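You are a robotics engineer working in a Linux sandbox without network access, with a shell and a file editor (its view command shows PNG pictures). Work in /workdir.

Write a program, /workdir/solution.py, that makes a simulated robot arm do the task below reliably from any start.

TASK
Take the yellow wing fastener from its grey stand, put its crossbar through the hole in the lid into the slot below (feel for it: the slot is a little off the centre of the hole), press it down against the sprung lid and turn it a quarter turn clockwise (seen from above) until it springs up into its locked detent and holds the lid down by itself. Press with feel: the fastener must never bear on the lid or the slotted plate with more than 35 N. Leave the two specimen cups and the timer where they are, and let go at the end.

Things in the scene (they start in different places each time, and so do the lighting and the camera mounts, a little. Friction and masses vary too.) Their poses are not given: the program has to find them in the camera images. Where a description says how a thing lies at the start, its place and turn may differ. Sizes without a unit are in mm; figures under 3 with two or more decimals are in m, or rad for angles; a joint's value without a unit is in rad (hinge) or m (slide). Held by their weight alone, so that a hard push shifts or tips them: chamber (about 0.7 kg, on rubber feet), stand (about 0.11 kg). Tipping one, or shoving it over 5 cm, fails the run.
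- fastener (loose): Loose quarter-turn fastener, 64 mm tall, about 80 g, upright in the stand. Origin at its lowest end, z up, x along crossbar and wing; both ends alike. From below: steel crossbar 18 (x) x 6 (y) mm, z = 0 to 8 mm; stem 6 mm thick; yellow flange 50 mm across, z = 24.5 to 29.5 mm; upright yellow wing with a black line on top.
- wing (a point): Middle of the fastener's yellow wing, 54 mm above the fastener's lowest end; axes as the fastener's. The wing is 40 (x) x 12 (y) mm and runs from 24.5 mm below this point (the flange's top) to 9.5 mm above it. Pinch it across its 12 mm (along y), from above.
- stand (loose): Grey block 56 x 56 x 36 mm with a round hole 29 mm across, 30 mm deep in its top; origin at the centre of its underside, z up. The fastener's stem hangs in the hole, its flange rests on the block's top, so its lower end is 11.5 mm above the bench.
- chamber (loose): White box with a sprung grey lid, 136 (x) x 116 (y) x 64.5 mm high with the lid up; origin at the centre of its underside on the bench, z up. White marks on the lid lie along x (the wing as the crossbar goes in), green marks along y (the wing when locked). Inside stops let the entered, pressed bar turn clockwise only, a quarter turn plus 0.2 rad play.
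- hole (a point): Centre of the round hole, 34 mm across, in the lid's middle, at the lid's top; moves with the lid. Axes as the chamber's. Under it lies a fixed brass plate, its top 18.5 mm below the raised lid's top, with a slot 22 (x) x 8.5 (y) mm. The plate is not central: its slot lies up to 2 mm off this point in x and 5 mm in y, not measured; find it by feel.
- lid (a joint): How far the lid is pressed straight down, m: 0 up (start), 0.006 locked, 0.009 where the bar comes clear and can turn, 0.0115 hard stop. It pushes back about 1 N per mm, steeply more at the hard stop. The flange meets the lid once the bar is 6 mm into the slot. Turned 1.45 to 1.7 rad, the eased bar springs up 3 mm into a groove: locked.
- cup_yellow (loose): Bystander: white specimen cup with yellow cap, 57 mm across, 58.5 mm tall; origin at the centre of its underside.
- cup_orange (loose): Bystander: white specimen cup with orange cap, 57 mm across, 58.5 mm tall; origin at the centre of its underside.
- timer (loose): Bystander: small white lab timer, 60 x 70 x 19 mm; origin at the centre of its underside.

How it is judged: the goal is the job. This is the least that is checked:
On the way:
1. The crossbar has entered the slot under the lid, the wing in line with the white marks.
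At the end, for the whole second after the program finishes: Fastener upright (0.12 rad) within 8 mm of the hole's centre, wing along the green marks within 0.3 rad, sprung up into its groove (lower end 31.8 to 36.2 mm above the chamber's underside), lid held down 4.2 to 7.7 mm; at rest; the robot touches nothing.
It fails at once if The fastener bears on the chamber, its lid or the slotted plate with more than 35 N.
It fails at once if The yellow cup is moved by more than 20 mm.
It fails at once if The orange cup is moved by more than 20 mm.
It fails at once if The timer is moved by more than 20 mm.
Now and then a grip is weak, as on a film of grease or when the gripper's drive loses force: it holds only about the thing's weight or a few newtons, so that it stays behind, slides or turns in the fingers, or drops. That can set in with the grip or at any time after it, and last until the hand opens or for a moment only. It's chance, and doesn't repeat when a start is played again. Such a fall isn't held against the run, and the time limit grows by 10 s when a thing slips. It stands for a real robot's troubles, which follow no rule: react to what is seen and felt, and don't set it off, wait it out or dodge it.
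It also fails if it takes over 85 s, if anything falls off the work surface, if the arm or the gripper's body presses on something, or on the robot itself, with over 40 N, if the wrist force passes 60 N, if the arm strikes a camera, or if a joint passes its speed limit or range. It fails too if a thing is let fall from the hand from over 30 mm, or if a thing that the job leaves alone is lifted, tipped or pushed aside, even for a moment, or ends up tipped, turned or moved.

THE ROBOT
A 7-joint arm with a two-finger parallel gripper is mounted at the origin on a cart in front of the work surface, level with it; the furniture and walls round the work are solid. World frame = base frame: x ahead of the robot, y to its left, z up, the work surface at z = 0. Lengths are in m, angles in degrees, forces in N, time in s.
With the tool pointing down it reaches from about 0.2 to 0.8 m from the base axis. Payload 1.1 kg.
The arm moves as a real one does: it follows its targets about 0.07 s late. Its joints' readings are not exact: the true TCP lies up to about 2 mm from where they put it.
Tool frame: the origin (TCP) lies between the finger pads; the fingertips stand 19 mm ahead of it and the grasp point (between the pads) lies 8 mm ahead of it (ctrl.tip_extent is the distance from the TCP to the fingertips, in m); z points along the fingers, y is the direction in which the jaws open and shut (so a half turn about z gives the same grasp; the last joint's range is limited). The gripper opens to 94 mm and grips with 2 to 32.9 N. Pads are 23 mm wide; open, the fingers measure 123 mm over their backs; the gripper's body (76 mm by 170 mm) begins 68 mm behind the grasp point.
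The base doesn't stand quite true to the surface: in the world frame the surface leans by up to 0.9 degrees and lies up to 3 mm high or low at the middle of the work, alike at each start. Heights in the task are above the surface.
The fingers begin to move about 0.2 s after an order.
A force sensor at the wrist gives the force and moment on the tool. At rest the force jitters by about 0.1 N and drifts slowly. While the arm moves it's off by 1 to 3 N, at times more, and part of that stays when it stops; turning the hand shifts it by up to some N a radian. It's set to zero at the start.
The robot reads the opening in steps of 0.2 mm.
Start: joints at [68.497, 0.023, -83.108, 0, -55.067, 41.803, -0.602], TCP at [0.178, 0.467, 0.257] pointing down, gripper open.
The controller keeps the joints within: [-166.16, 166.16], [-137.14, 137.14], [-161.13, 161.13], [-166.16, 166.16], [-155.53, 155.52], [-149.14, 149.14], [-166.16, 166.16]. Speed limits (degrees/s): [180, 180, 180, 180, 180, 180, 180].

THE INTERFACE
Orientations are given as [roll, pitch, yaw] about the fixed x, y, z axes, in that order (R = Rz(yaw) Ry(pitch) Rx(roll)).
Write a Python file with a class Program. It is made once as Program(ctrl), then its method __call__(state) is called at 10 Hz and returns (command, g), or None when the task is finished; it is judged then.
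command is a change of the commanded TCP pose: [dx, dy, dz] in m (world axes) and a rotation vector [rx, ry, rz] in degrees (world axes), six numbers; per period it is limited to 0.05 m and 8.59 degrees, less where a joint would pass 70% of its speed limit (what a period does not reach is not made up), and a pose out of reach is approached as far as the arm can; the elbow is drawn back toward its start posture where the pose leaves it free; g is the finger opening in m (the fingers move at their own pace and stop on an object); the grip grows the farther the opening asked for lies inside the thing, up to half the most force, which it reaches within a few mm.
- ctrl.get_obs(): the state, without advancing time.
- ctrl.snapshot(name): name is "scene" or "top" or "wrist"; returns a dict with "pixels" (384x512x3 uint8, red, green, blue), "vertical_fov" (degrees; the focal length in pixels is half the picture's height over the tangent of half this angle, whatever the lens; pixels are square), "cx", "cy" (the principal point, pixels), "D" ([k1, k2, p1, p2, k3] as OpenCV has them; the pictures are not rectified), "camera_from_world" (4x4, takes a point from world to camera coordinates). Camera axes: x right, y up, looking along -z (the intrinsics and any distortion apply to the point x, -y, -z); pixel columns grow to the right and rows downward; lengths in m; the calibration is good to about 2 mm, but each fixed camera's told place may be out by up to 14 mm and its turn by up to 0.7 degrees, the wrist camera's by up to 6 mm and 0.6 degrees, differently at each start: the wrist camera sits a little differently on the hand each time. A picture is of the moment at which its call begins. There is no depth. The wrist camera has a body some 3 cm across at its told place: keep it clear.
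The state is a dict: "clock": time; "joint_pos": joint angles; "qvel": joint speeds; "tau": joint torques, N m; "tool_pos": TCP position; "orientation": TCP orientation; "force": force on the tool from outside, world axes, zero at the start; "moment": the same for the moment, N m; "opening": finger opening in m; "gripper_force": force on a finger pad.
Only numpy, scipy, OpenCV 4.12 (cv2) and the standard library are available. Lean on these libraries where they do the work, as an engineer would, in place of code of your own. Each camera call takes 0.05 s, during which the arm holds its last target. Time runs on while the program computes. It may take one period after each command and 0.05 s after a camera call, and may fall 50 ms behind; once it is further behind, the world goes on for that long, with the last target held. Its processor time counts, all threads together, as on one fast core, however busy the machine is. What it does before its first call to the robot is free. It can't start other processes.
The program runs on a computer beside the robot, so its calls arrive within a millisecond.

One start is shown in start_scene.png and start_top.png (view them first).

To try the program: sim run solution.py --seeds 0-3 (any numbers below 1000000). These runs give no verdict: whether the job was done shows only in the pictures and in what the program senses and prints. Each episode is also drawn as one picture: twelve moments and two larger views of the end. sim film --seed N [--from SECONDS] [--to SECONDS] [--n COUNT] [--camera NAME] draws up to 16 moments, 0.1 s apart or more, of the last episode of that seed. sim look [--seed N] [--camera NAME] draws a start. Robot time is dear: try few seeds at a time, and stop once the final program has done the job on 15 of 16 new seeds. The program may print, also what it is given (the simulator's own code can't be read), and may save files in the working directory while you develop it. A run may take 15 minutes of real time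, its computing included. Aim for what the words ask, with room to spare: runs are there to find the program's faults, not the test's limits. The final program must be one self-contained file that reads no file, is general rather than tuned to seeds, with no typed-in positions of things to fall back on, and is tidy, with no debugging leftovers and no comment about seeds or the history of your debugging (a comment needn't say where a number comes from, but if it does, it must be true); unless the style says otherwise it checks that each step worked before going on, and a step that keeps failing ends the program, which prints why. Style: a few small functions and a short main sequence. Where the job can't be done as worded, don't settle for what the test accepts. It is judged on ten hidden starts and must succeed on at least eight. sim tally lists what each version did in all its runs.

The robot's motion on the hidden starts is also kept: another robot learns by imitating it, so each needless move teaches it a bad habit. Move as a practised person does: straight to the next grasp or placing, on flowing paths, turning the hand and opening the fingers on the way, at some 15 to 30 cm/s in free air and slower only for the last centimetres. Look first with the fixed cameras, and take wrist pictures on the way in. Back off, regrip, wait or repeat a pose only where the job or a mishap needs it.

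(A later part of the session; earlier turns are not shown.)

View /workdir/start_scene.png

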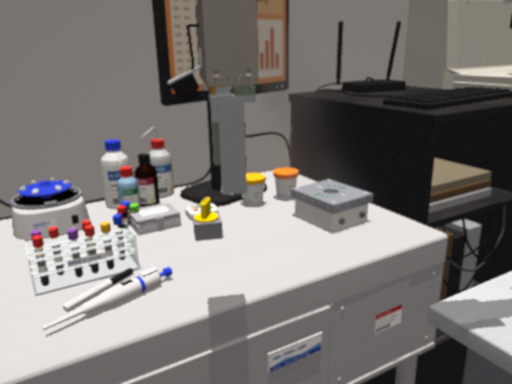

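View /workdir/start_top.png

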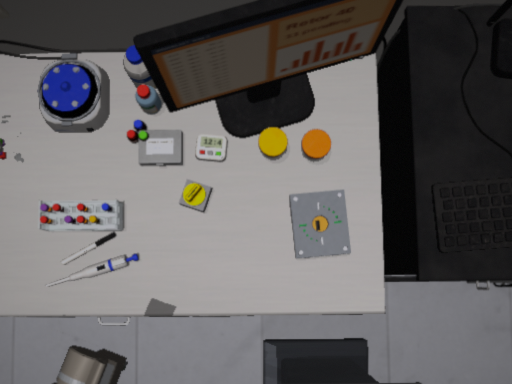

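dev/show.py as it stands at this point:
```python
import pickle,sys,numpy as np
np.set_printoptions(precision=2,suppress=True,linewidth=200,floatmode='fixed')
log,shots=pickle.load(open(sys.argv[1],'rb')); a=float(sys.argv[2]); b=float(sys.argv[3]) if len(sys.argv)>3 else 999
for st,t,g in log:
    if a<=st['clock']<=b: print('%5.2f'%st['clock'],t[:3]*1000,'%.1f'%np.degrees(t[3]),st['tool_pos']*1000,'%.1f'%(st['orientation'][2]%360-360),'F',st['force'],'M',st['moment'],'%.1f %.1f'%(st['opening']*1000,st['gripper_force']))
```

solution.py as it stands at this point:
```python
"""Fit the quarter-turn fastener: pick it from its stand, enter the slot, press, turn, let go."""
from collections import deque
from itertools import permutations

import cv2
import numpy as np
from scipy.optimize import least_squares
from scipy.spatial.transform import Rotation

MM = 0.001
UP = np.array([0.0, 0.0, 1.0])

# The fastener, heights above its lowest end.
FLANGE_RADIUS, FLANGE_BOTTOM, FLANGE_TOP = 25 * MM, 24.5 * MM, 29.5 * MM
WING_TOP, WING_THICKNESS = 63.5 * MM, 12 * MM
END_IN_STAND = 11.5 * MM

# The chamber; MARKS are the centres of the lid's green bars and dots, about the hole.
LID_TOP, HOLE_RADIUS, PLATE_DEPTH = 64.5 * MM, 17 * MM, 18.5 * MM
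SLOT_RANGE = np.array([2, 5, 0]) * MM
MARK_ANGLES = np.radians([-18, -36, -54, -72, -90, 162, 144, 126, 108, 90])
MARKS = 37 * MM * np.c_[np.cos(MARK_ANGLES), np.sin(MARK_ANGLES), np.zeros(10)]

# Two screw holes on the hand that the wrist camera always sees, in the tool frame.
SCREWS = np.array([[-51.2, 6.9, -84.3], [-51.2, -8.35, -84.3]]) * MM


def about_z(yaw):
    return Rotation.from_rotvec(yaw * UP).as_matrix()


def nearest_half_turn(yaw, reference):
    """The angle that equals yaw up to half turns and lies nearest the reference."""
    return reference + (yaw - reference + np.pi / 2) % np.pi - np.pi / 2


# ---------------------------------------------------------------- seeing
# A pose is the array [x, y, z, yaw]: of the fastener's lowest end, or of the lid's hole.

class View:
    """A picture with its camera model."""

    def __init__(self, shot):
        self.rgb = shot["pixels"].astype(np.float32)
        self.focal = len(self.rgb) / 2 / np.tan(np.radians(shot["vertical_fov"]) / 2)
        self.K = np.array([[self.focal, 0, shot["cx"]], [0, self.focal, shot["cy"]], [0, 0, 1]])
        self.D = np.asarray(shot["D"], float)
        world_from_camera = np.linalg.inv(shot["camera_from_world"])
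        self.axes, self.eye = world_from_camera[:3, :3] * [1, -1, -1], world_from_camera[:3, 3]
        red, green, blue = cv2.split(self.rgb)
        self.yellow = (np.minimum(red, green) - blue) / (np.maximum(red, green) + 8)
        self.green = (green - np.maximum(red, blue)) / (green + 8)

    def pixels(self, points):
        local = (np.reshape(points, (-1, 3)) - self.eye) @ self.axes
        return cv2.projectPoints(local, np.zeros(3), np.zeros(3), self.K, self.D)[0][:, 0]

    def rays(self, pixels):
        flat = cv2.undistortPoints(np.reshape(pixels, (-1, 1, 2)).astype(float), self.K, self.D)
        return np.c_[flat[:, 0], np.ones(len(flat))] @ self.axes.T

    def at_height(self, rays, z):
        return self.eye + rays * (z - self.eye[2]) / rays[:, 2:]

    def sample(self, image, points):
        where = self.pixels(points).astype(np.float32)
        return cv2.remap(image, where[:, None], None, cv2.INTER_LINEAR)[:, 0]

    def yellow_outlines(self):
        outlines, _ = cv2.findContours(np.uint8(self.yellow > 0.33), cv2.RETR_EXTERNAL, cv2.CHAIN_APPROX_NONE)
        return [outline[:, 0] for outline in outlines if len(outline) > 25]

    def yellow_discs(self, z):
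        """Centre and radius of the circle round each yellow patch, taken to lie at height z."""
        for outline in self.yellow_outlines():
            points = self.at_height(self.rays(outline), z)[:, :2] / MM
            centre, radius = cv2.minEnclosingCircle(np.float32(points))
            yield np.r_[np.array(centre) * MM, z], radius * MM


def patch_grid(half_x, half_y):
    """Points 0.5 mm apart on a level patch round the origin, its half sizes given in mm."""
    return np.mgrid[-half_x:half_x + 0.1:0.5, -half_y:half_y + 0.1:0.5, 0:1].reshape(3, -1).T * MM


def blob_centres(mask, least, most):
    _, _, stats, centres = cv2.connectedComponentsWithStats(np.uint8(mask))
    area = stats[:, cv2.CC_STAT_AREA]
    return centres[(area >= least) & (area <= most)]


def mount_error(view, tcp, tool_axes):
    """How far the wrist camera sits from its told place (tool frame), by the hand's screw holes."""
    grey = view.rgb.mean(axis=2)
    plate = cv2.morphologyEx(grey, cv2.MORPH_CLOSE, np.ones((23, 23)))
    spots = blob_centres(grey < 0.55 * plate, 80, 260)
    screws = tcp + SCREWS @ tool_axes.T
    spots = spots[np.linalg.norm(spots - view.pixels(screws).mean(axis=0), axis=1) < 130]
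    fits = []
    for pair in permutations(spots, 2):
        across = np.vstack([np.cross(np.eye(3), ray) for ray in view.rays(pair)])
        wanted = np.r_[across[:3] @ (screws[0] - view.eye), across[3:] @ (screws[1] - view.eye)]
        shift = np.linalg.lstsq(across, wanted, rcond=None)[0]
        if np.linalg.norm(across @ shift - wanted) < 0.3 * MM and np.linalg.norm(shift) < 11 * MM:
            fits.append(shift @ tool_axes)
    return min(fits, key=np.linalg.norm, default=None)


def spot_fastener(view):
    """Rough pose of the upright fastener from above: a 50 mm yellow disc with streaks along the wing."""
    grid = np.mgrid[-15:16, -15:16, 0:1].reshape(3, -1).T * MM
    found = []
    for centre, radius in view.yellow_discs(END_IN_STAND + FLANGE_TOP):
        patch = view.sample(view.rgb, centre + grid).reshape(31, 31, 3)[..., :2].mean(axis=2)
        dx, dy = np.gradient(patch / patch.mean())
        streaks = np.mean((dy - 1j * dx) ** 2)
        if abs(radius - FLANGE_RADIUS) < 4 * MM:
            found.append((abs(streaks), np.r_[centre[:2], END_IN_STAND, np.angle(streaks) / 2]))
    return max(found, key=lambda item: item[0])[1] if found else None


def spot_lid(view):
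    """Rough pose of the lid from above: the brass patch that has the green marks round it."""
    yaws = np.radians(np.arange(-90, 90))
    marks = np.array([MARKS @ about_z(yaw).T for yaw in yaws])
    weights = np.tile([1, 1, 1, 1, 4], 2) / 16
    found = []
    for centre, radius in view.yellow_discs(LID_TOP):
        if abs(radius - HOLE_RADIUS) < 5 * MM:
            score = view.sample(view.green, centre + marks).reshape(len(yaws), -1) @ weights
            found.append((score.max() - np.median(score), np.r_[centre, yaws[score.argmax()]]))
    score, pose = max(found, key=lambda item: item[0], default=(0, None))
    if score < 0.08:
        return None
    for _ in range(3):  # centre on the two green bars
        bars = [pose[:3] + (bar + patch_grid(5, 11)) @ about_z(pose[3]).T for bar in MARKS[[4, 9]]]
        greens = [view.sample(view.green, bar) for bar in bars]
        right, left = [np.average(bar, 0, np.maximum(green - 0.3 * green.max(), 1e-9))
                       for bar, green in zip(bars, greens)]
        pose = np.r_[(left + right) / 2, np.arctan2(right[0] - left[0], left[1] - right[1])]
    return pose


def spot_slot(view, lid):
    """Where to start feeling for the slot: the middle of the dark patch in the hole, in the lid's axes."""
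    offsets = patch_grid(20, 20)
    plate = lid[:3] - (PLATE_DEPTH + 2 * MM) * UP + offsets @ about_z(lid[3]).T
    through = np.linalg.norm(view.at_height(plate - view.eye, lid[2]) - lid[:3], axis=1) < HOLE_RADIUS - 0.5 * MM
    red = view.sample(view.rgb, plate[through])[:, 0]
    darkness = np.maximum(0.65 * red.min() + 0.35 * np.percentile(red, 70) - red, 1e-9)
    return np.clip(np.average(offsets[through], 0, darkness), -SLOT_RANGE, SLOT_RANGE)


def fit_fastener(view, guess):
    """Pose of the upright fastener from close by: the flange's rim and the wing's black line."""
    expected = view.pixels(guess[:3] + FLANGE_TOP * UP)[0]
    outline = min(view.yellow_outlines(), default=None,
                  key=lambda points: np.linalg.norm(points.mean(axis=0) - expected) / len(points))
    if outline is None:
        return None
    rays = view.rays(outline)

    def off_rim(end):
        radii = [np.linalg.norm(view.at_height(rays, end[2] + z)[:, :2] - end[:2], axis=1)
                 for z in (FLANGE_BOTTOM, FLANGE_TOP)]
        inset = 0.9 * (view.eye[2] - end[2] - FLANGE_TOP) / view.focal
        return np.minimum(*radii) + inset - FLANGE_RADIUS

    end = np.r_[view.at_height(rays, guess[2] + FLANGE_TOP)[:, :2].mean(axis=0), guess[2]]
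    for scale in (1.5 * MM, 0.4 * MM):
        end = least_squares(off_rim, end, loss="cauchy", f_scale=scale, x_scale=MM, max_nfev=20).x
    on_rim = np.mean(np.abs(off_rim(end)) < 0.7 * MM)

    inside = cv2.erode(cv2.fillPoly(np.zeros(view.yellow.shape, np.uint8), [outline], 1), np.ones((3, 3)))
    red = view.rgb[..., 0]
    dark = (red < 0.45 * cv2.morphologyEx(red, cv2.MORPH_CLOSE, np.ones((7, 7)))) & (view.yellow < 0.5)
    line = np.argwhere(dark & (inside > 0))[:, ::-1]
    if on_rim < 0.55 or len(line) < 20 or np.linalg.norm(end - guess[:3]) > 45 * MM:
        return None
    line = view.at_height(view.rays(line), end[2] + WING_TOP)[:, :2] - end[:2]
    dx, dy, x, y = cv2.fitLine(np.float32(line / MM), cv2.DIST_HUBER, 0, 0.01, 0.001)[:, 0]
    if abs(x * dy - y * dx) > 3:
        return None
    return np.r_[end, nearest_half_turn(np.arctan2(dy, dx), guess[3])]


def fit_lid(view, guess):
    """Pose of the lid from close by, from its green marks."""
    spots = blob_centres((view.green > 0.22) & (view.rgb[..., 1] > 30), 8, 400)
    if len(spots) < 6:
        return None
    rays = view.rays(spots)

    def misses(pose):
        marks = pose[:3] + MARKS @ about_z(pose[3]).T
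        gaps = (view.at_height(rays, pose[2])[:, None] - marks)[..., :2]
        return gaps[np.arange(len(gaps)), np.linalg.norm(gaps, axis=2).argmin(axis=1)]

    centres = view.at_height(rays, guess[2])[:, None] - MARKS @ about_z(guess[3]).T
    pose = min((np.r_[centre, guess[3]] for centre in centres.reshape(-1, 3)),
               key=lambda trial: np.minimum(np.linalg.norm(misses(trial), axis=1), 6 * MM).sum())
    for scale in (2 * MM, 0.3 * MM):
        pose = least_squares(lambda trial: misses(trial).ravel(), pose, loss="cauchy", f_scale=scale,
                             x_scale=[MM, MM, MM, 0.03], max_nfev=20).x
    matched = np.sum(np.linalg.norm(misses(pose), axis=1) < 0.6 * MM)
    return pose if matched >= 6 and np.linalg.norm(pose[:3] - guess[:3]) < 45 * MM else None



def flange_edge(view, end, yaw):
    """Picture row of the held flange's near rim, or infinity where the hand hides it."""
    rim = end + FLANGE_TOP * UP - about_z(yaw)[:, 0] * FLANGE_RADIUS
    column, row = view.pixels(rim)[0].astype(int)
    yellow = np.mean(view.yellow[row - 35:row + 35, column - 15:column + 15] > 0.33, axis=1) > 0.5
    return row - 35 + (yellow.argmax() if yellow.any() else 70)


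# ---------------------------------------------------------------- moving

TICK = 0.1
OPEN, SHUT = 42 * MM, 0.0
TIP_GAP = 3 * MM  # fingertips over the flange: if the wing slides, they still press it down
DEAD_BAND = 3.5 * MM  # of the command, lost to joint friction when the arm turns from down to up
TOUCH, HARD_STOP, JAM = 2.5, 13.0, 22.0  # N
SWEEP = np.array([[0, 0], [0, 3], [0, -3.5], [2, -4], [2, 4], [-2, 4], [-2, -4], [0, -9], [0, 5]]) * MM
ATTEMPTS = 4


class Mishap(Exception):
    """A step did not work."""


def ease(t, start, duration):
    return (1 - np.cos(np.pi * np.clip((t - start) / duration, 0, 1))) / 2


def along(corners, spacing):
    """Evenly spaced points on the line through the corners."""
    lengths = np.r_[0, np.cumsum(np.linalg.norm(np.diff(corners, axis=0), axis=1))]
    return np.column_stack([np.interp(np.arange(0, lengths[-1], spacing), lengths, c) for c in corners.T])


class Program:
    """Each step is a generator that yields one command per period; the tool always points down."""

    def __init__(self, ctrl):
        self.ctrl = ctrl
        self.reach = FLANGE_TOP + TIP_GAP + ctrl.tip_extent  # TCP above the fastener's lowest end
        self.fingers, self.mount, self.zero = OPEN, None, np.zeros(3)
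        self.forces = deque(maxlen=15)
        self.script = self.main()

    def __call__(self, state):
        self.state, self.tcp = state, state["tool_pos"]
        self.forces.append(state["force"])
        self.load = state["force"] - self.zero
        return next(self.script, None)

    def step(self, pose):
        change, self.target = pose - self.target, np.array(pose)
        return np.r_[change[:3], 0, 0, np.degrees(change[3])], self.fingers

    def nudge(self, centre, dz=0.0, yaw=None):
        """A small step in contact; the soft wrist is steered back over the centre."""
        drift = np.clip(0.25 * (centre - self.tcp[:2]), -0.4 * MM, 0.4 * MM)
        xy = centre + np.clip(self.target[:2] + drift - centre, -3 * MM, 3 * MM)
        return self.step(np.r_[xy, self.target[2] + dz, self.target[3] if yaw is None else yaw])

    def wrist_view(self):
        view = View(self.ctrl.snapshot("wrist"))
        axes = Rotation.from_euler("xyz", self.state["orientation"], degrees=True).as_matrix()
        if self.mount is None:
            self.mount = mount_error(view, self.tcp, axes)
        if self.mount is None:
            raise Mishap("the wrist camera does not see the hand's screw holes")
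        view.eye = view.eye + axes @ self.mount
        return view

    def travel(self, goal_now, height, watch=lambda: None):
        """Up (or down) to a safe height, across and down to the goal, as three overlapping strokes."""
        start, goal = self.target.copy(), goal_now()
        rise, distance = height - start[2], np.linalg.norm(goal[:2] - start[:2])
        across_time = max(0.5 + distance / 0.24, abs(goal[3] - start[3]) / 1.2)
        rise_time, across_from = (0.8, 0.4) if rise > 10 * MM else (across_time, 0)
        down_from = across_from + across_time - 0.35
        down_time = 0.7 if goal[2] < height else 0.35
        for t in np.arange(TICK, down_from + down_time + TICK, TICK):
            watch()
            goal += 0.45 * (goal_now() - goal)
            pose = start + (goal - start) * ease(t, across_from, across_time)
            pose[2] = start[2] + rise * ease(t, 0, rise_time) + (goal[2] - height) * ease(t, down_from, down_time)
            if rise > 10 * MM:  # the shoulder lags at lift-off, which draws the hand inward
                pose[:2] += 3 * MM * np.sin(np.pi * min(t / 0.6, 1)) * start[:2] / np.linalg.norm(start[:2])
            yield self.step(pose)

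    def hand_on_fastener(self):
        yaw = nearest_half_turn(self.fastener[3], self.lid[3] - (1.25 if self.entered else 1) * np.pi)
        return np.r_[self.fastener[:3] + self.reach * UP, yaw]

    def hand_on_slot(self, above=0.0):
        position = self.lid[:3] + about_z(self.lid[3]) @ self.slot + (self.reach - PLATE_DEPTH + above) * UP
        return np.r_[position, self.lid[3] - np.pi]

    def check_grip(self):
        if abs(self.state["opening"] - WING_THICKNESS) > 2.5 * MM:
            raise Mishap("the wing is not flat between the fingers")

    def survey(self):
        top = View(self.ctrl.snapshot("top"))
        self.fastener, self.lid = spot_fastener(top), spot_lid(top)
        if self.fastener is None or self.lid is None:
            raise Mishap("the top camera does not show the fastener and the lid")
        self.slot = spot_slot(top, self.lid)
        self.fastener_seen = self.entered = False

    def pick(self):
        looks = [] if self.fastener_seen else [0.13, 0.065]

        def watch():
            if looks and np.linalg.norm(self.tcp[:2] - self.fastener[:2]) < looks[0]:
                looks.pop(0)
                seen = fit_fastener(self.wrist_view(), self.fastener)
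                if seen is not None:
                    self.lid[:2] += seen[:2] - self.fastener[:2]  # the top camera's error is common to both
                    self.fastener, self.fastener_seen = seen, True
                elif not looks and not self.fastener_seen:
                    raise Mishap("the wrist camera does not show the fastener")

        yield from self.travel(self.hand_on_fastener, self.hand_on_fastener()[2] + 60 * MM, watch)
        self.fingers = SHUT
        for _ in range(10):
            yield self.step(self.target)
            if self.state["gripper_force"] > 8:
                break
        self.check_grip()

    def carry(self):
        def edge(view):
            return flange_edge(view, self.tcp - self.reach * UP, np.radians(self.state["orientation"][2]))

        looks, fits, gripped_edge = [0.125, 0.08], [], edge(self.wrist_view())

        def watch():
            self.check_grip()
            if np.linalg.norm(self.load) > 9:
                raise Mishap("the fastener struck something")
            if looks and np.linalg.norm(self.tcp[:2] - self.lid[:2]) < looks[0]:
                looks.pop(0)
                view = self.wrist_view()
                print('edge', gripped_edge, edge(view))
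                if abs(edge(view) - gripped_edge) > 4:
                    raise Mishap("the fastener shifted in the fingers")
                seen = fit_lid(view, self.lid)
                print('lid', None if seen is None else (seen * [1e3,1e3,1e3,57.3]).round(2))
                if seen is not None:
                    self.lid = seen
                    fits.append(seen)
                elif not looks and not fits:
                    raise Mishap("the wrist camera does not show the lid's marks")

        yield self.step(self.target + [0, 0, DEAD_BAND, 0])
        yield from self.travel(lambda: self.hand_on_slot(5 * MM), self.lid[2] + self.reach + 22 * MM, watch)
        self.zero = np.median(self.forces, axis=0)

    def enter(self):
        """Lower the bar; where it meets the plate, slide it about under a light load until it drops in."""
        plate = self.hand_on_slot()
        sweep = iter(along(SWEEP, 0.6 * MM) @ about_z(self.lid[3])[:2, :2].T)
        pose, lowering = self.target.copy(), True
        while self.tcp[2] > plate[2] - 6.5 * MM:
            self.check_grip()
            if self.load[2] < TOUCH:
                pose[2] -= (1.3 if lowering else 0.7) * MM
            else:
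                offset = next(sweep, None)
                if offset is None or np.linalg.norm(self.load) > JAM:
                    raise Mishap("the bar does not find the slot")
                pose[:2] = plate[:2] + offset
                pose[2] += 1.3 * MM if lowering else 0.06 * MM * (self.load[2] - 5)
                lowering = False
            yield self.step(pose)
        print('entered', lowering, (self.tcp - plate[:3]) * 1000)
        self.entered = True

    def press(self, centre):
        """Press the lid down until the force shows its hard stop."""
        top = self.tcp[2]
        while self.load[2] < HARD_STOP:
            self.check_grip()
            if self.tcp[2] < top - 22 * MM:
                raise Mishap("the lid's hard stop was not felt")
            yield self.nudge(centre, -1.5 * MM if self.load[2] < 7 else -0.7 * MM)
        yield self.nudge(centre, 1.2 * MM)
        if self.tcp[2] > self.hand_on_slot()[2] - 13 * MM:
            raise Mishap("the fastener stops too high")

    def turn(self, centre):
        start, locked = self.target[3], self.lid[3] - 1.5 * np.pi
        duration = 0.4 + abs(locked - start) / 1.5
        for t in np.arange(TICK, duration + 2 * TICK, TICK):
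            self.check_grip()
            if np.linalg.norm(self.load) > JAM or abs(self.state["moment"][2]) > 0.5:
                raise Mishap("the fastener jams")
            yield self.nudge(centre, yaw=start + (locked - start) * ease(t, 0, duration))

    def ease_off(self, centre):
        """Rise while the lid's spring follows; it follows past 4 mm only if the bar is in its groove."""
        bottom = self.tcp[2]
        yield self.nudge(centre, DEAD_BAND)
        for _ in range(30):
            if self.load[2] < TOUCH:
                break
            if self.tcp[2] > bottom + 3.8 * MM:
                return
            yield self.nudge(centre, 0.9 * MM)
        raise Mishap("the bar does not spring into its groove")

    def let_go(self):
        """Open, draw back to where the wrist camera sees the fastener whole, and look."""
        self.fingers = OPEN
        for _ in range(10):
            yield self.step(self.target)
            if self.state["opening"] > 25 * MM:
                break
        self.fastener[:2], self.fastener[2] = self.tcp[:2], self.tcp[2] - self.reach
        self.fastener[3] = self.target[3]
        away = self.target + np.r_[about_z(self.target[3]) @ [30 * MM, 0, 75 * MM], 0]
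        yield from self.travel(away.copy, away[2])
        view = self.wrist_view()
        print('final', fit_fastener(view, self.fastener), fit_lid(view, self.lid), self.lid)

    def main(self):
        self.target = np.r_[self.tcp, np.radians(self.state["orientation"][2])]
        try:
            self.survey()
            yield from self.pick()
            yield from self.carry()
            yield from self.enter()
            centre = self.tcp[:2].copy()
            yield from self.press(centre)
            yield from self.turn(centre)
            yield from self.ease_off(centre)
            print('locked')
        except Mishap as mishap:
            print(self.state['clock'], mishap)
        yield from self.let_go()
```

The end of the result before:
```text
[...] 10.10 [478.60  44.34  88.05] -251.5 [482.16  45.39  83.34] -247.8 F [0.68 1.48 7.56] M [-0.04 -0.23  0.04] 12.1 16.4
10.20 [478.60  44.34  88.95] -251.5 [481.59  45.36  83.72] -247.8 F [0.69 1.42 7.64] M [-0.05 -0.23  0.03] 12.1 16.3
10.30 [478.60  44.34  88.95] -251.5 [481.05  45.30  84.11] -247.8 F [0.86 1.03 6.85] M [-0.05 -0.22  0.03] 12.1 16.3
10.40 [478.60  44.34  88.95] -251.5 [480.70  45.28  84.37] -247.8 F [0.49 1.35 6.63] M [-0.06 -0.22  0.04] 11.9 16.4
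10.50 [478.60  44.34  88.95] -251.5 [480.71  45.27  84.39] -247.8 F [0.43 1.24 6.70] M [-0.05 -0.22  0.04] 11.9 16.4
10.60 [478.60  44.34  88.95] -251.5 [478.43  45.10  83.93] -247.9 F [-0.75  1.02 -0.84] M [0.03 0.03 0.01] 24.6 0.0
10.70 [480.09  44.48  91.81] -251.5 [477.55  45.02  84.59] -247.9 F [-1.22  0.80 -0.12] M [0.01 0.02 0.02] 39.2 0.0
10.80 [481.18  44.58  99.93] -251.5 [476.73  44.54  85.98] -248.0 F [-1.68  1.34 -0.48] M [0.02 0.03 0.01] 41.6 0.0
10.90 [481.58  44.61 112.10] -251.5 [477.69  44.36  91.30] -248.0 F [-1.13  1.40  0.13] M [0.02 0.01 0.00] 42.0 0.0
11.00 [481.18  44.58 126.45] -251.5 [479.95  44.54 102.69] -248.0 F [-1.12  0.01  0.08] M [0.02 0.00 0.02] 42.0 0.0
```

```bash
cd /workdir; python3 - <<'E'
s=open('solution.py').read()
a=s.index("    def nudge"); b=s.index("    def wrist_view")
s=s[:a]+'''    def lift(self, dz):
        return self.step(self.target + [0, 0, dz, 0])

'''+s[b:]
s=s.replace("abs(goal[3] - start[3]) / 1.2","abs(goal[3] - start[3]) / TURN_RATE")
s=s.replace("TOUCH, HARD_STOP, JAM = 2.5, 13.0, 22.0  # N","TURN_RATE = 0.9  # rad/s on average; its peak stays inside the limit per period\nTOUCH, PRESSED, JAM = 2.5, 9.7, 22.0  # N")
s=s.replace('''        pose, lowering = self.target.copy(), True
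''','''        pose, lowering, unloaded = self.target.copy(), True, []
''').replace('''                pose[2] -= (1.3 if lowering else 0.7) * MM
''','''                pose[2] -= (1.3 if lowering else 0.7) * MM
                unloaded.append(self.state["force"])
''').replace('''        self.entered = True

''','''        self.zero, self.entered = np.median(unloaded, axis=0), True

''')
a=s.index("    def press"); b=s.index("    def let_go")
s=s[:a]+'''    def press(self):
        """Press the lid down until the bar is clear of the plate, short of the hard stop."""
        top = self.tcp[2]
        while self.load[2] < PRESSED:
            self.check_grip()
            if self.tcp[2] < top - 22 * MM:
                raise Mishap("the lid does not push back")
            yield self.lift(-1.5 * MM if self.load[2] < 6 else -0.7 * MM)
        if self.tcp[2] > self.hand_on_slot()[2] - 13 * MM:
            raise Mishap("the fastener stops too high")

    def turn(self):
        start, locked = self.target.copy(), self.lid[3] - 1.5 * np.pi
        duration = 0.2 + abs(locked - start[3]) / TURN_RATE
        for t in np.arange(TICK, duration + TICK, TICK):
            self.check_grip()
            if np.linalg.norm(self.load) > JAM or abs(self.state["moment"][2]) > 0.5:
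                raise Mishap("the fastener jams")
            yield self.step(start + [0, 0, DEAD_BAND * ease(t, 0.1, 0.4), (locked - start[3]) * ease(t, 0, duration)])

    def ease_off(self):
        """Rise while the lid's spring follows; it follows past 4 mm only if the bar is in its groove."""
        bottom = self.tcp[2]
        for _ in range(30):
            if self.load[2] < TOUCH:
                break
            if self.tcp[2] > bottom + 3.2 * MM:
                return
            yield self.lift(0.8 * MM if self.tcp[2] > bottom + 0.4 * MM else 1.3 * MM)
        raise Mishap("the bar does not spring into its groove")

'''+s[b:]
s=s.replace("            centre = self.tcp[:2].copy()\n","").replace("(centre)\n            yield","()\n            yield").replace("ease_off(centre)","ease_off()").replace("turn(centre)","turn()")
open('solution.py','w').write(s)
E
cat solution.py dev/logger.py > dev/run.py; sim run dev/run.py --seeds 2-5 | grep -v 'final\|drawn'; python3 dev/fin.py $(ls -t dev/r_*|head -4);  python3 dev/show.py dev/r_50438.pkl 6.5
```

```text
seed 2: ran (13.1 s)
  peaks (forces smoothed over 0.04 s; joint_speed as a share of its limit): {'wrist_N': 9.65, 'joint_speed': 0.41}
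  printed:
    edge 215 215
    lid [476.5  108.84  65.51 -16.77]
    edge 215 215
    lid [476.54 108.56  64.77 -16.79]
    entered True [ 0.54050108 -0.10957223 -7.34632377]
    locked
    /workdir/dev/r_92626.pkl
seed 3: ran (13.3 s)
  peaks (forces smoothed over 0.04 s; joint_speed as a share of its limit): {'wrist_N': 9.74, 'joint_speed': 0.41}
  printed:
    edge 205 205
    lid [432.73  48.14  65.22   3.57]
    edge 205 205
    lid [432.99  48.19  66.16   3.56]
    entered True [ 0.2109634   0.20238797 -7.5751716 ]
    locked
    /workdir/dev/r_50438.pkl
seed 4: ran (6.3 s)
  peaks (forces smoothed over 0.04 s; joint_speed as a share of its limit): {'wrist_N': 1.85, 'joint_speed': 0.16}
  printed:
    3.3 the wing is not flat between the fingers
    /workdir/dev/r_80698.pkl
seed 5: ran (12.5 s)
  peaks (forces smoothed over 0.04 s; joint_speed as a share of its limit): {'wrist_N': 9.9, 'joint_speed': 0.41}
  printed:
    edge 194 195
    lid [400.75 183.73  65.58  -8.78]
    edge 194 194
    lid [400.91 183.3   65.26  -8.83]
    entered True [ 0.25168815  0.37538291 -7.57083526]
    locked
    /workdir/dev/r_54916.pkl
4 run
dev/r_80698.pkl slot [0.31 3.49] lid moved None fastener vs slot None
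dev/r_54916.pkl slot [-2.    3.53] lid moved [-1.45 -0.45 -6.16  0.09] fastener vs slot [ -2.4   -1.62  32.85 -90.45]
dev/r_50438.pkl slot [-1.29  2.93] lid moved [ 0.08 -0.99 -5.39 -0.33] fastener vs slot [ -1.45  -0.02  32.73 -91.22]
dev/r_92626.pkl slot [-0.09  4.86] lid moved [-1.55  1.64 -5.88  0.38] fastener vs slot [ -3.31  -0.22  32.26 -89.99]
 6.50 [431.52  51.03  89.85] -176.4 [431.73  51.25  92.76] -176.5 F [-0.10 -0.26 -0.87] M [ 0.01  0.00 -0.01] 11.9 16.4
 6.60 [431.52  51.03  88.35] -176.4 [431.73  51.23  91.59] -176.5 F [-0.20 -0.10  1.04] M [ 0.00  0.08 -0.01] 11.9 16.4
 6.70 [431.52  51.03  86.85] -176.4 [431.73  51.25  90.41] -176.5 F [-0.79  0.17  1.79] M [-0.03  0.19 -0.01] 11.9 16.4
 6.80 [431.52  51.03  85.35] -176.4 [431.72  51.25  89.02] -176.5 F [-1.01 -0.30  2.80] M [-0.03  0.27 -0.01] 11.9 16.4
 6.90 [431.52  51.03  83.85] -176.4 [431.81  51.24  87.62] -176.5 F [-1.29 -0.44  3.86] M [-0.09  0.33 -0.01] 11.9 16.4
 7.00 [431.52  51.03  83.15] -176.4 [431.87  51.24  86.22] -176.5 F [-1.42 -0.67  5.64] M [-0.11  0.41 -0.00] 11.9 16.4
 7.10 [431.52  51.03  82.45] -176.4 [431.84  51.26  85.10] -176.5 F [-1.68 -0.63  6.61] M [-0.12  0.45 -0.00] 11.9 16.4
 7.20 [431.52  51.03  81.75] -176.4 [431.84  51.25  84.57] -176.5 F [-2.04 -0.78  7.16] M [-0.12  0.50 -0.00] 11.9 16.4
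 7.30 [431.52  51.03  81.05] -176.4 [431.83  51.24  83.98] -176.5 F [-2.16 -0.80  7.55] M [-0.12  0.55 -0.01] 11.9 16.4
 7.40 [431.52  51.03  80.35] -176.4 [431.86  51.25  83.42] -176.5 F [-2.54 -0.74  8.03] M [-0.13  0.58 -0.01] 11.9 16.4
 7.50 [431.52  51.03  80.35] -177.0 [431.84  51.25  82.82] -176.5 F [-2.40 -0.80  8.74] M [-0.12  0.61  0.00] 11.9 16.4
 7.60 [431.52  51.03  80.87] -178.8 [431.92  51.25  82.43] -176.6 F [-2.17 -0.97  9.01] M [-0.14  0.52  0.01] 11.9 16.4
 7.70 [431.52  51.03  82.10] -181.6 [432.56  51.29  82.51] -177.6 F [-0.95 -1.41  8.70] M [-0.23  0.36  0.03] 11.9 16.4
 7.80 [431.52  51.03  83.34] -185.5 [432.83  51.33  82.55] -179.7 F [-0.29 -2.44  8.80] M [-0.27  0.12  0.04] 11.9 16.4
 7.90 [431.52  51.03  83.85] -190.3 [432.88  51.33  82.56] -183.0 F [-0.06 -1.87  9.64] M [-0.29  0.03  0.04] 11.9 16.4
 8.00 [431.52  51.03  83.85] -196.0 [432.89  51.32  82.57] -187.2 F [ 0.04 -1.41  8.68] M [-0.29  0.01  0.05] 11.9 16.4
 8.10 [431.52  51.03  83.85] -202.3 [432.91  51.32  82.58] -192.3 F [ 0.94 -1.49  8.83] M [-0.29 -0.03  0.07] 11.9 16.4
 8.20 [431.52  51.03  83.85] -209.1 [432.91  51.32  82.57] -198.2 F [-0.21 -2.18  8.48] M [-0.31 -0.04  0.06] 11.9 16.4
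 8.30 [431.52  51.03  83.85] -216.2 [432.93  51.32  82.59] -204.7 F [ 0.09 -1.06 10.40] M [-0.33 -0.06  0.06] 11.9 16.4
 8.40 [431.52  51.03  83.85] -223.4 [432.94  51.32  82.59] -211.6 F [ 0.48 -3.03  9.71] M [-0.33 -0.09  0.07] 11.9 16.4
 8.50 [431.52  51.03  83.85] -230.6 [432.94  51.32  82.58] -218.7 F [ 1.42 -1.60  9.40] M [-0.34 -0.11  0.06] 11.9 16.4
 8.60 [431.52  51.03  83.85] -237.6 [432.94  51.33  82.59] -225.9 F [ 1.54 -1.19  9.51] M [-0.34 -0.12  0.05] 11.9 16.4
 8.70 [431.52  51.03  83.85] -244.1 [432.96  51.32  82.59] -233.0 F [ 1.22 -1.31  9.21] M [-0.35 -0.14  0.05] 11.9 16.4
 8.80 [431.52  51.03  83.85] -250.1 [432.97  51.31  82.60] -239.8 F [ 0.59 -1.50  9.07] M [-0.36 -0.14  0.06] 11.9 16.4
 8.90 [431.52  51.03  83.85] -255.3 [432.98  51.32  82.60] -246.1 F [ 1.52 -2.37  8.55] M [-0.38 -0.14  0.07] 11.9 16.4
 9.00 [431.52  51.03  83.85] -259.6 [432.99  51.32  82.61] -251.8 F [ 2.05 -2.36  8.95] M [-0.39 -0.15  0.05] 11.9 16.4
 9.10 [431.52  51.03  83.85] -263.0 [432.97  51.31  82.60] -256.7 F [ 2.11 -1.41  8.95] M [-0.40 -0.15  0.06] 11.9 16.4
 9.20 [431.52  51.03  83.85] -265.2 [432.97  51.30  82.59] -260.6 F [ 1.06 -1.73  9.34] M [-0.40 -0.14  0.06] 11.9 16.4
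 9.30 [431.52  51.03  83.85] -266.3 [432.97  51.31  82.61] -263.5 F [ 0.76 -2.13  9.73] M [-0.40 -0.15  0.05] 11.9 16.4
 9.40 [431.52  51.03  83.85] -266.4 [432.96  51.30  82.58] -265.4 F [ 0.74 -1.90  9.16] M [-0.41 -0.14  0.06] 11.9 16.4
 9.50 [431.52  51.03  85.15] -266.4 [432.94  51.31  82.60] -266.1 F [ 0.87 -1.94  9.49] M [-0.37 -0.07  0.06] 11.9 16.4
 9.60 [431.52  51.03  86.45] -266.4 [432.89  51.32  82.59] -266.2 F [ 1.47 -1.59  8.95] M [-0.35 -0.24  0.06] 11.9 16.4
 9.70 [431.52  51.03  87.75] -266.4 [432.68  51.33  82.61] -266.3 F [ 1.85 -0.49  9.01] M [-0.12 -0.34  0.03] 11.9 16.4
 9.80 [431.52  51.03  89.05] -266.4 [432.21  51.30  82.61] -266.3 F [1.90 0.16 8.95] M [-0.03 -0.34  0.03] 11.9 16.4
 9.90 [431.52  51.03  90.35] -266.4 [431.79  51.26  82.85] -266.3 F [ 1.92 -0.10  8.56] M [-0.04 -0.35  0.03] 11.9 16.4
10.00 [431.52  51.03  91.15] -266.4 [431.83  51.25  84.06] -266.3 F [ 0.63 -0.16  7.22] M [-0.06 -0.10  0.01] 11.9 16.4
10.10 [431.52  51.03  91.95] -266.4 [431.83  51.25  84.89] -266.3 F [1.01 0.09 6.49] M [-0.06 -0.13  0.01] 11.9 16.4
10.20 [431.52  51.03  92.75] -266.4 [431.83  51.25  85.53] -266.3 F [ 0.94 -0.27  6.06] M [-0.08 -0.19  0.02] 11.9 16.4
10.30 [431.52  51.03  92.75] -266.4 [431.82  51.24  86.17] -266.3 F [ 1.10 -0.74  5.41] M [-0.08 -0.22  0.02] 11.9 16.4
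10.40 [431.52  51.03  92.75] -266.4 [431.72  51.23  86.51] -266.3 F [ 1.69 -0.17  2.62] M [-0.07 -0.34  0.02] 11.9 16.4
10.50 [431.52  51.03  92.75] -266.4 [430.17  51.07  86.81] -266.4 F [ 1.58 -0.25 -5.47] M [-0.11 -0.52  0.04] 11.9 16.4
10.60 [431.52  51.03  92.75] -266.4 [428.75  50.95  88.59] -266.4 F [-0.62 -0.56 -0.69] M [0.01 0.02 0.00] 24.6 0.0
10.70 [433.00  51.21  95.61] -266.4 [430.41  51.11  90.90] -266.4 F [-0.01 -0.78 -0.75] M [-0.00  0.00 -0.00] 39.2 0.0
10.80 [434.10  51.34 103.74] -266.4 [431.28  51.21  93.10] -266.4 F [-0.77 -0.46 -0.68] M [0.00 0.02 0.00] 41.6 0.0
10.90 [434.49  51.38 115.90] -266.4 [432.62  51.33  98.09] -266.4 F [-0.89 -0.90 -1.00] M [0.01 0.02 0.00] 42.0 0.0
11.00 [434.10  51.34 130.25] -266.4 [433.86  51.47 108.17] -266.5 F [ 0.69 -0.97 -1.07] M [ 0.00 -0.00  0.00] 42.0 0.0
11.10 [432.89  53.06 144.60] -266.4 [434.50  51.54 121.97] -266.5 F [-0.02 -0.31 -0.88] M [ 0.01 -0.00 -0.01] 42.0 0.0
11.20 [431.08  57.98 156.77] -266.4 [434.26  51.52 137.04] -266.6 F [ 0.14  0.70 -0.25] M [-0.00 -0.01 -0.00] 42.0 0.0
11.30 [430.64  65.06 164.90] -266.4 [433.20  53.08 151.01] -266.8 F [-0.56 -1.24 -1.50] M [-0.02 -0.00 -0.00] 42.0 0.0
11.40 [430.19  72.38 167.75] -266.4 [431.90  59.01 161.91] -266.7 F [-0.43 -0.43 -1.30] M [-0.02  0.00 -0.00] 42.0 0.0
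11.50 [429.83  78.11 167.75] -266.4 [431.56  67.04 168.02] -266.6 F [-0.42 -0.43 -0.55] M [-0.01 -0.01  0.00] 42.0 0.0
11.60 [429.66  80.85 167.75] -266.4 [430.79  74.57 169.94] -266.5 F [-0.25 -0.52 -0.42] M [ 0.01 -0.00 -0.00] 42.0 0.0
11.70 [429.65  80.97 167.75] -266.4 [429.93  79.72 170.20] -266.4 F [-0.54 -0.43 -0.44] M [0.01 0.02 0.01] 42.0 0.0
11.80 [429.65  80.97 167.75] -266.4 [429.67  81.73 170.36] -266.4 F [-0.67 -0.51 -0.70] M [0.00 0.01 0.01] 42.0 0.0
```

```bash
cd /workdir; python3 dev/show.py dev/r_80698.pkl 2.2 4.5; sim film --seed 4 --from 2.5 --to 4.0 --n 12
```

```text
 2.25 [455.75 355.88  60.24] -128.8 [456.11 355.76  61.17] -128.8 F [-0.10  0.51 -0.46] M [0.02 0.00 0.00] 42.0 0.0
 2.35 [455.75 355.88  60.24] -128.8 [456.39 355.98  60.97] -128.8 F [ 0.17  0.68 -0.05] M [ 0.02 -0.00 -0.01] 42.0 0.0
 2.45 [455.75 355.88  60.24] -128.8 [456.39 355.97  60.97] -128.8 F [0.00 0.60 0.26] M [0.02 0.01 0.01] 42.0 0.0
 2.55 [455.75 355.88  60.24] -128.8 [456.40 355.98  60.97] -128.8 F [-0.06  0.69  0.06] M [0.02 0.00 0.01] 29.3 0.0
 2.65 [455.75 355.88  63.74] -128.8 [456.42 356.01  61.03] -128.8 F [-1.01  0.92  1.52] M [0.05 0.15 0.04] 11.9 16.4
 2.80 [456.93 356.80  66.57] -128.8 [456.51 356.06  61.00] -128.8 F [-0.14  0.29  1.81] M [-0.01  0.05  0.00] 11.9 16.4
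 2.90 [457.79 357.48  74.62] -128.8 [455.89 355.59  60.98] -128.8 F [0.32 1.09 0.63] M [ 0.06 -0.02 -0.00] 12.1 3.4
 3.00 [458.11 357.72  86.66] -128.8 [454.85 354.78  63.58] -128.8 F [ 0.02  0.63 -1.47] M [-0.02 -0.00 -0.01] 12.1 3.2
 3.10 [457.79 357.48 100.87] -128.8 [455.98 355.67  73.71] -128.8 F [-0.81  0.41 -0.92] M [ 0.03  0.03 -0.01] 12.1 3.2
 3.20 [456.97 354.17 115.08] -129.5 [457.55 356.85  89.49] -128.8 F [ 1.75  0.31 -0.35] M [ 0.04  0.02 -0.00] 11.9 3.2
 3.30 [456.97 354.17 115.08] -129.5 [457.67 356.96 106.19] -128.9 F [1.51 0.60 0.84] M [ 0.02 -0.02 -0.00] 2.0 0.0
 3.40 [456.97 354.17 115.08] -129.5 [457.36 356.70 118.07] -129.2 F [1.25 0.59 1.34] M [ 0.01 -0.02 -0.02] 0.4 0.0
 3.50 [456.97 354.17 115.08] -129.5 [457.28 356.64 118.76] -129.3 F [0.81 0.37 0.31] M [ 0.01 -0.02 -0.01] 0.4 0.0
 3.60 [456.97 354.17 115.08] -129.5 [457.12 356.53 118.66] -129.3 F [ 0.77  0.28 -0.27] M [-0.01 -0.01 -0.01] 13.1 0.0
 3.70 [458.16 355.09 117.93] -129.5 [457.30 356.39 118.71] -129.4 F [0.70 0.39 0.11] M [ 0.00 -0.02 -0.00] 32.5 0.0
 3.80 [459.03 355.76 126.06] -129.5 [457.28 355.37 118.73] -129.4 F [ 0.37  0.35 -0.41] M [ 0.01 -0.01 -0.00] 40.8 0.0
 3.90 [459.35 356.01 138.23] -129.5 [457.59 355.08 122.35] -129.5 F [-0.45  0.27 -1.37] M [ 0.01 -0.01 -0.00] 41.8 0.0
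 4.00 [459.03 355.76 152.58] -129.5 [458.52 355.60 129.72] -129.5 F [-0.06 -0.60 -0.71] M [ 0.01 -0.00  0.00] 42.0 0.0
 4.10 [456.98 353.66 166.93] -129.5 [458.40 355.45 140.04] -129.5 F [ 0.36 -0.04 -1.72] M [0.00 0.01 0.00] 42.0 0.0
 4.20 [452.55 348.80 179.10] -129.5 [458.09 355.08 155.55] -129.5 F [ 0.86 -0.47 -0.57] M [ 0.02 -0.05 -0.01] 42.0 0.0
 4.30 [448.03 343.33 187.22] -129.5 [455.83 352.55 171.20] -129.6 F [ 1.14  0.07 -2.07] M [ 0.01 -0.04 -0.00] 42.0 0.0
 4.40 [443.37 337.67 190.08] -129.5 [452.59 348.42 185.43] -129.6 F [-0.26  0.15  0.13] M [ 0.00  0.01 -0.01] 42.0 0.0
 4.50 [439.71 333.24 190.08] -129.5 [449.36 343.80 194.71] -129.6 F [0.70 0.59 0.40] M [ 0.02 -0.03 -0.02] 42.0 0.0
picture: /workdir/pics/part_0_4.png
```

View /workdir/pics/part_0_4.png

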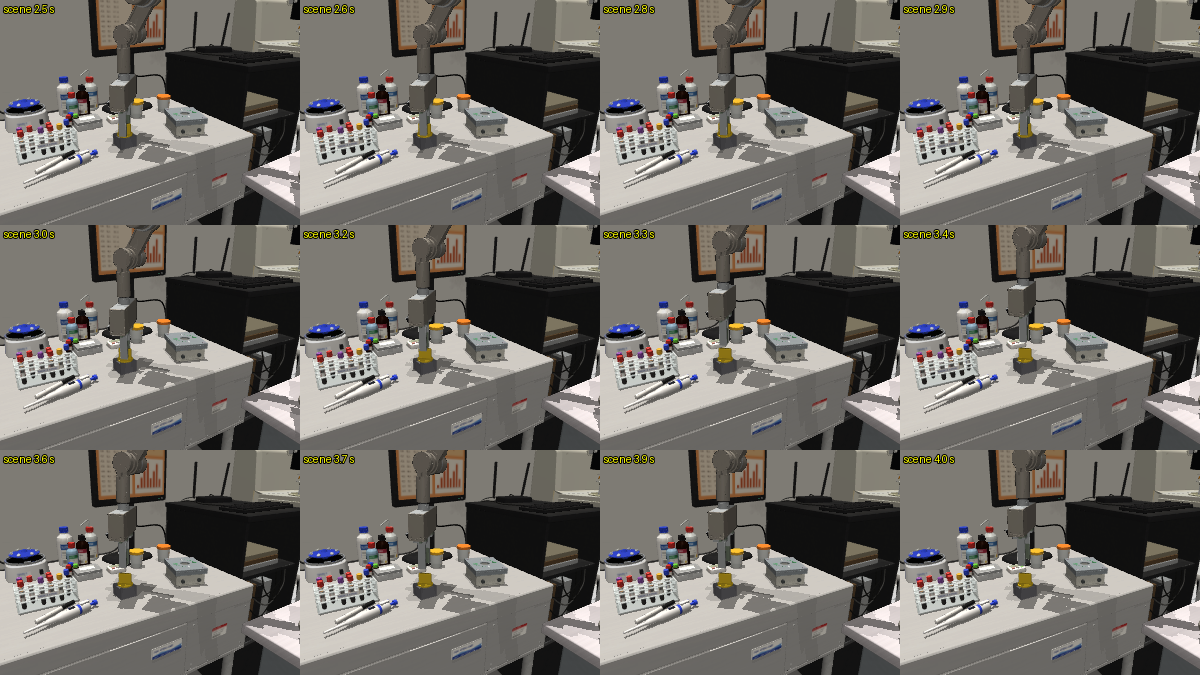

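```bash
cd /workdir; python3 - <<'E'
s=open('solution.py').read()
s=s[:s.index("    def hand_on_fastener")]+'''    def hand_on_fastener(self):
        yaw = nearest_half_turn(self.fastener[3], self.lid[3] - (1.25 if self.entered else 1) * np.pi)
        return np.r_[self.fastener[:3] + self.reach * UP, yaw]

    def hand_on_slot(self, above=0.0):
        position = self.lid[:3] + about_z(self.lid[3]) @ self.slot + (self.reach - PLATE_DEPTH + above) * UP
        return np.r_[position, self.lid[3] - np.pi]

    def carry_height(self):
        return self.lid[2] + self.reach + 22 * MM

    def distance_to(self, thing):
        return np.linalg.norm(self.tcp[:2] - thing[:2])

    def holding(self):
        return self.fingers == SHUT and self.state["opening"] > WING_THICKNESS / 2

    def check_grip(self):
        if abs(self.state["opening"] - WING_THICKNESS) > 2 * MM:
            raise Mishap("the wing is not flat between the fingers")

    def survey(self):
        top = View(self.ctrl.snapshot("top"))
        self.fastener, self.lid = spot_fastener(top), spot_lid(top)
        if self.fastener is not None and self.lid is not None:
            self.slot = spot_slot(top, self.lid)
            return True

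    def pick(self):
        looks = [] if self.fastener_seen else [0.13, 0.065]

        def watch():
            if looks and self.distance_to(self.fastener) < looks[0]:
                looks.pop(0)
                seen = fit_fastener(self.wrist_view(), self.fastener)
                if seen is not None:
                    self.lid[:2] += seen[:2] - self.fastener[:2]  # the top camera's error is common to both
                    self.fastener, self.fastener_seen = seen, True
                elif not looks and not self.fastener_seen:
                    raise Mishap("the wrist camera does not show the fastener")

        yield from self.travel(self.hand_on_fastener, self.hand_on_fastener()[2] + 60 * MM, watch)
        self.fingers = SHUT
        for _ in range(10):
            if self.state["opening"] > 20 * MM:
                self.zero = self.state["force"] - WEIGHT * UP
            yield self.step(self.target)
            if self.state["gripper_force"] > FIRM:
                break
        self.check_grip()

    def carry(self):
        def edge(view):
            return flange_edge(view, self.tcp - self.reach * UP, np.radians(self.state["orientation"][2]))

        looks, fits, gripped_edge = [0.125, 0.08], [], edge(self.wrist_view())

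        def watch():
            self.check_grip()
            if self.state["gripper_force"] < FIRM and self.distance_to(self.fastener) < 10 * MM:
                raise Mishap("the grip is weak")
            if np.linalg.norm(self.load) > 9:
                raise Mishap("the fastener struck something")
            if looks and self.distance_to(self.lid) < looks[0]:
                looks.pop(0)
                view = self.wrist_view()
                if abs(edge(view) - gripped_edge) > 4:
                    raise Mishap("the fastener shifted in the fingers")
                seen = fit_lid(view, self.lid)
                if seen is not None:
                    self.lid = seen
                    fits.append(seen)
                elif not looks and not fits:
                    raise Mishap("the wrist camera does not show the lid's marks")

        watch()
        yield self.lift(DEAD_BAND)
        yield from self.travel(lambda: self.hand_on_slot(5 * MM), self.carry_height(), watch)
        self.zero = np.median(self.forces, axis=0)

    def enter(self):
        """Lower the bar; where it meets the plate, slide it about under a light load until it drops in."""
        plate = self.hand_on_slot()
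        sweep = iter(along(SWEEP, 0.6 * MM) @ about_z(self.lid[3])[:2, :2].T)
        pose, lowering, unloaded = self.target.copy(), True, [self.zero]
        while self.tcp[2] > plate[2] - 6.5 * MM:
            self.check_grip()
            if self.load[2] < TOUCH:
                pose[2] -= (1.3 if lowering else 0.7) * MM
                unloaded.append(self.state["force"])
            else:
                offset = next(sweep, None)
                if offset is None or np.linalg.norm(self.load) > JAM:
                    raise Mishap("the bar does not find the slot")
                pose[:2] = plate[:2] + offset
                pose[2] += 1.3 * MM if lowering else 0.06 * MM * (self.load[2] - 5)
                lowering = False
            yield self.step(pose)
        print('entered', lowering, (self.tcp - plate[:3]) * 1000)
        self.zero = np.median(unloaded, axis=0)

    def press(self):
        """Press the lid down until the bar is clear of the plate, short of the hard stop."""
        plate = self.hand_on_slot()[2]
        while self.load[2] < PRESSED:
            self.check_grip()
            if self.tcp[2] < plate - 25 * MM:
                raise Mishap("the lid does not push back")
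            yield self.lift(-1.5 * MM if self.load[2] < 6 else -0.7 * MM)
        if self.tcp[2] > plate - 12 * MM:
            raise Mishap("the fastener stops too high")
        self.entered = True

    def turn(self):
        """A quarter turn clockwise from the white marks, taking the wind-up out of the joints meanwhile."""
        start, locked = self.target.copy(), self.lid[3] - 1.5 * np.pi
        duration = 0.2 + abs(locked - start[3]) / TURN_RATE
        for t in np.arange(TICK, max(duration, 0.5) + TICK, TICK):
            self.check_grip()
            if np.linalg.norm(self.load) > JAM or abs(self.state["moment"][2]) > 0.5:
                raise Mishap("the fastener jams")
            yield self.step(start + [0, 0, DEAD_BAND * ease(t, 0.1, 0.4), (locked - start[3]) * ease(t, 0, duration)])

    def ease_off(self):
        """Rise while the lid's spring follows; true if it follows so far that the bar is in its groove."""
        bottom = self.tcp[2]
        while self.load[2] > TOUCH and self.target[2] < bottom + 25 * MM:
            if self.tcp[2] > bottom + 2.6 * MM and self.load[2] < 8.2:
                return True
            yield self.lift(0.8 * MM if self.tcp[2] > bottom + 0.2 * MM else 1.3 * MM)
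        return False

    def put_back(self):
        """Lower the held fastener to where it was taken from."""
        home = self.hand_on_fastener()
        if self.distance_to(home) > 10 * MM:
            yield from self.travel(lambda: home + [0, 0, 50 * MM, 0], max(self.carry_height(), home[2] + 50 * MM))
        home[2] = min(self.target[2], self.tcp[2] + 10 * MM)
        while self.holding() and self.load[2] < 2 * TOUCH and home[2] > self.hand_on_fastener()[2]:
            home[2] -= 2.5 * MM
            yield self.step(home)

    def let_go(self):
        """Open the fingers and draw back to where the wrist camera sees the fastener whole."""
        if self.entered:
            self.fastener = np.r_[self.tcp - self.reach * UP, self.target[3]]
            self.target_slack = 1
        self.fingers = OPEN
        yield self.lift(-1.5 * MM if self.entered else 0)
        for _ in range(10):
            if self.state["opening"] > 20 * MM:
                break
            yield self.lift(0)
        away = np.r_[self.fastener[:3] + about_z(self.target[3]) @ [30 * MM, 0, self.reach + 70 * MM], self.target[3]]
        yield from self.travel(away.copy, away[2])

    def inspect(self):
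        """Find the fastener again; true if its wing lies along the green marks and it holds the lid down."""
        view = self.wrist_view()
        seen = fit_fastener(view, self.fastener)
        print('inspect', None if seen is None else (seen * [1e3,1e3,1e3,57.3]).round(2))
        self.fastener_seen = seen is not None
        if seen is None:
            return False
        self.fastener = seen
        depth = self.lid[2] - PLATE_DEPTH - seen[2]
        self.entered = self.distance_to(self.lid) < 50 * MM and depth > 3 * MM
        askew = nearest_half_turn(seen[3] - self.lid[3] - np.pi / 2, 0)
        return self.entered and abs(askew) < 0.13 and 9 * MM < depth < 15 * MM

    def main(self):
        self.target = np.r_[self.tcp, np.radians(self.state["orientation"][2])]
        if not self.survey():
            return print("Stopped: the top camera does not show the fastener and the lid.")
        for _ in range(ATTEMPTS):
            try:
                yield from self.pick()
                if not self.entered:
                    yield from self.carry()
                    yield from self.enter()
                yield from self.press()
                yield from self.turn()
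                sprung = yield from self.ease_off()
            except Mishap as mishap:
                print(f"At {self.state['clock']:.1f} s: {mishap}.")
                sprung = False
                if self.holding():
                    yield from self.ease_off() if self.entered else self.put_back()
            yield from self.let_go()
            if self.inspect() and sprung:
                return print("Locked.")
            if not self.fastener_seen:
                return print("Stopped: the fastener is not upright where it was left.")
        print(f"Stopped: not locked after {ATTEMPTS} attempts.")
'''
s=s.replace("            self.target_slack = 1\n","")
s=s.replace("ATTEMPTS = 4","FIRM, WEIGHT = 8.0, 0.8  # N: least pad force of a sound grip; the fastener's weight\nATTEMPTS = 4")
s=s.replace("        self.forces = deque","        self.fastener_seen = self.entered = False\n        self.forces = deque")
open('solution.py','w').write(s)
E
cat > dev/go.sh <<'E'
cd /workdir; cat solution.py ${2:-/dev/null} dev/logger.py > dev/run.py; touch dev/stamp; sim run dev/run.py --seeds $1 | grep -v 'drawn\|printed:'; python3 dev/fin.py $(find dev -name 'r_*' -newer dev/stamp)
E
bash dev/go.sh 4,6-12
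```

```text
seed 4: ran (12.9 s)
  peaks (forces smoothed over 0.04 s; joint_speed as a share of its limit): {'wrist_N': 9.83, 'joint_speed': 0.41}
    entered True [ 2.89738401e-01  5.68914924e-03 -7.49856180e+00]
    inspect [ 462.86  115.17   32.05 -286.76]
    Locked.
    /workdir/dev/r_80698.pkl
seed 6: ran (13.4 s)
  peaks (forces smoothed over 0.04 s; joint_speed as a share of its limit): {'wrist_N': 9.82, 'joint_speed': 0.41}
    entered True [ 0.27605776 -0.27907729 -7.49781187]
    inspect [ 518.69   52.49   32.12 -274.58]
    Locked.
    /workdir/dev/r_12069.pkl
seed 7: ran (13.0 s)
  peaks (forces smoothed over 0.04 s; joint_speed as a share of its limit): {'wrist_N': 9.67, 'joint_speed': 0.41}
    entered True [ 0.48873154 -0.01970364 -7.22203333]
    inspect [ 500.64   85.49   32.54 -280.  ]
    Locked.
    /workdir/dev/r_24456.pkl
seed 8: ran (13.9 s)
  peaks (forces smoothed over 0.04 s; joint_speed as a share of its limit): {'wrist_N': 10.36, 'joint_speed': 0.41}
    entered False [ 0.311661    0.25500089 -6.99726932]
    inspect [ 532.89  108.01   32.29 -259.04]
    Locked.
    /workdir/dev/r_76619.pkl
seed 9: ran (14.6 s)
  peaks (forces smoothed over 0.04 s; joint_speed as a share of its limit): {'wrist_N': 12.54, 'joint_speed': 0.41}
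    entered False [-0.31972665  2.74479013 -6.66650165]
    inspect [ 490.67  105.07   31.42 -258.51]
    Locked.
    /workdir/dev/r_98326.pkl
seed 10: ran (13.3 s)
  peaks (forces smoothed over 0.04 s; joint_speed as a share of its limit): {'wrist_N': 9.49, 'joint_speed': 0.41}
    entered True [ 0.35774857 -0.13397864 -7.35762969]
    inspect [ 518.15   68.07   33.31 -284.48]
    Locked.
    /workdir/dev/r_59458.pkl
seed 11: ran (32.55 s)
  peaks (forces smoothed over 0.04 s; joint_speed as a share of its limit): {'wrist_N': 12.87, 'joint_speed': 0.18}
    At 1.8 s: the wrist camera does not show the fastener.
    inspect [553.36 277.44   9.15  -4.64]
    At 17.8 s: the bar does not find the slot.
    inspect [551.93 276.25   9.02  -5.35]
    At 25.4 s: the grip is weak.
    inspect [552.03 274.68   8.98  -5.78]
    At 29.4 s: the grip is weak.
    inspect [551.97 273.24   8.94  -5.58]
    Stopped: not locked after 4 attempts.
    /workdir/dev/r_15486.pkl
seed 12: ran (12.9 s)
  peaks (forces smoothed over 0.04 s; joint_speed as a share of its limit): {'wrist_N': 9.18, 'joint_speed': 0.41}
    entered True [ 0.45171122 -0.21535624 -7.26559175]
    inspect [ 497.1   131.02   32.03 -283.91]
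    Locked.
    /workdir/dev/r_96905.pkl
8 run
dev/r_24456.pkl slot [-0.55  3.95] lid moved [-0.34  1.14 -5.36 -0.18] fastener vs slot [ -0.69   0.55  32.83 -90.14]
dev/r_59458.pkl slot [-0.01  3.32] lid moved [-0.75 -0.9  -6.86  0.11] fastener vs slot [ -1.35  -0.48  32.76 -90.47]
dev/r_15486.pkl slot [-1.4   4.56] lid moved None fastener vs slot None
dev/r_12069.pkl slot [2.   3.85] lid moved [ 0.11  0.05 -6.51 -0.33] fastener vs slot [  0.29   0.23  31.86 -89.41]
dev/r_96905.pkl slot [-0.64  3.37] lid moved [ 0.57 -0.95 -5.74 -0.14] fastener vs slot [  0.87   0.23  32.65 -90.53]
dev/r_98326.pkl slot [1.87 4.48] lid moved [-1.79 -0.12 -5.58 -0.14] fastener vs slot [ -1.3    2.35  31.91 -89.52]
dev/r_76619.pkl slot [1.49 3.91] lid moved [-3.1   0.87 -6.11 -0.09] fastener vs slot [ -4.78   1.69  32.94 -90.55]
dev/r_80698.pkl slot [0.31 3.49] lid moved [-0.15  0.43 -5.27 -0.06] fastener vs slot [  0.26   0.03  32.49 -89.89]
```

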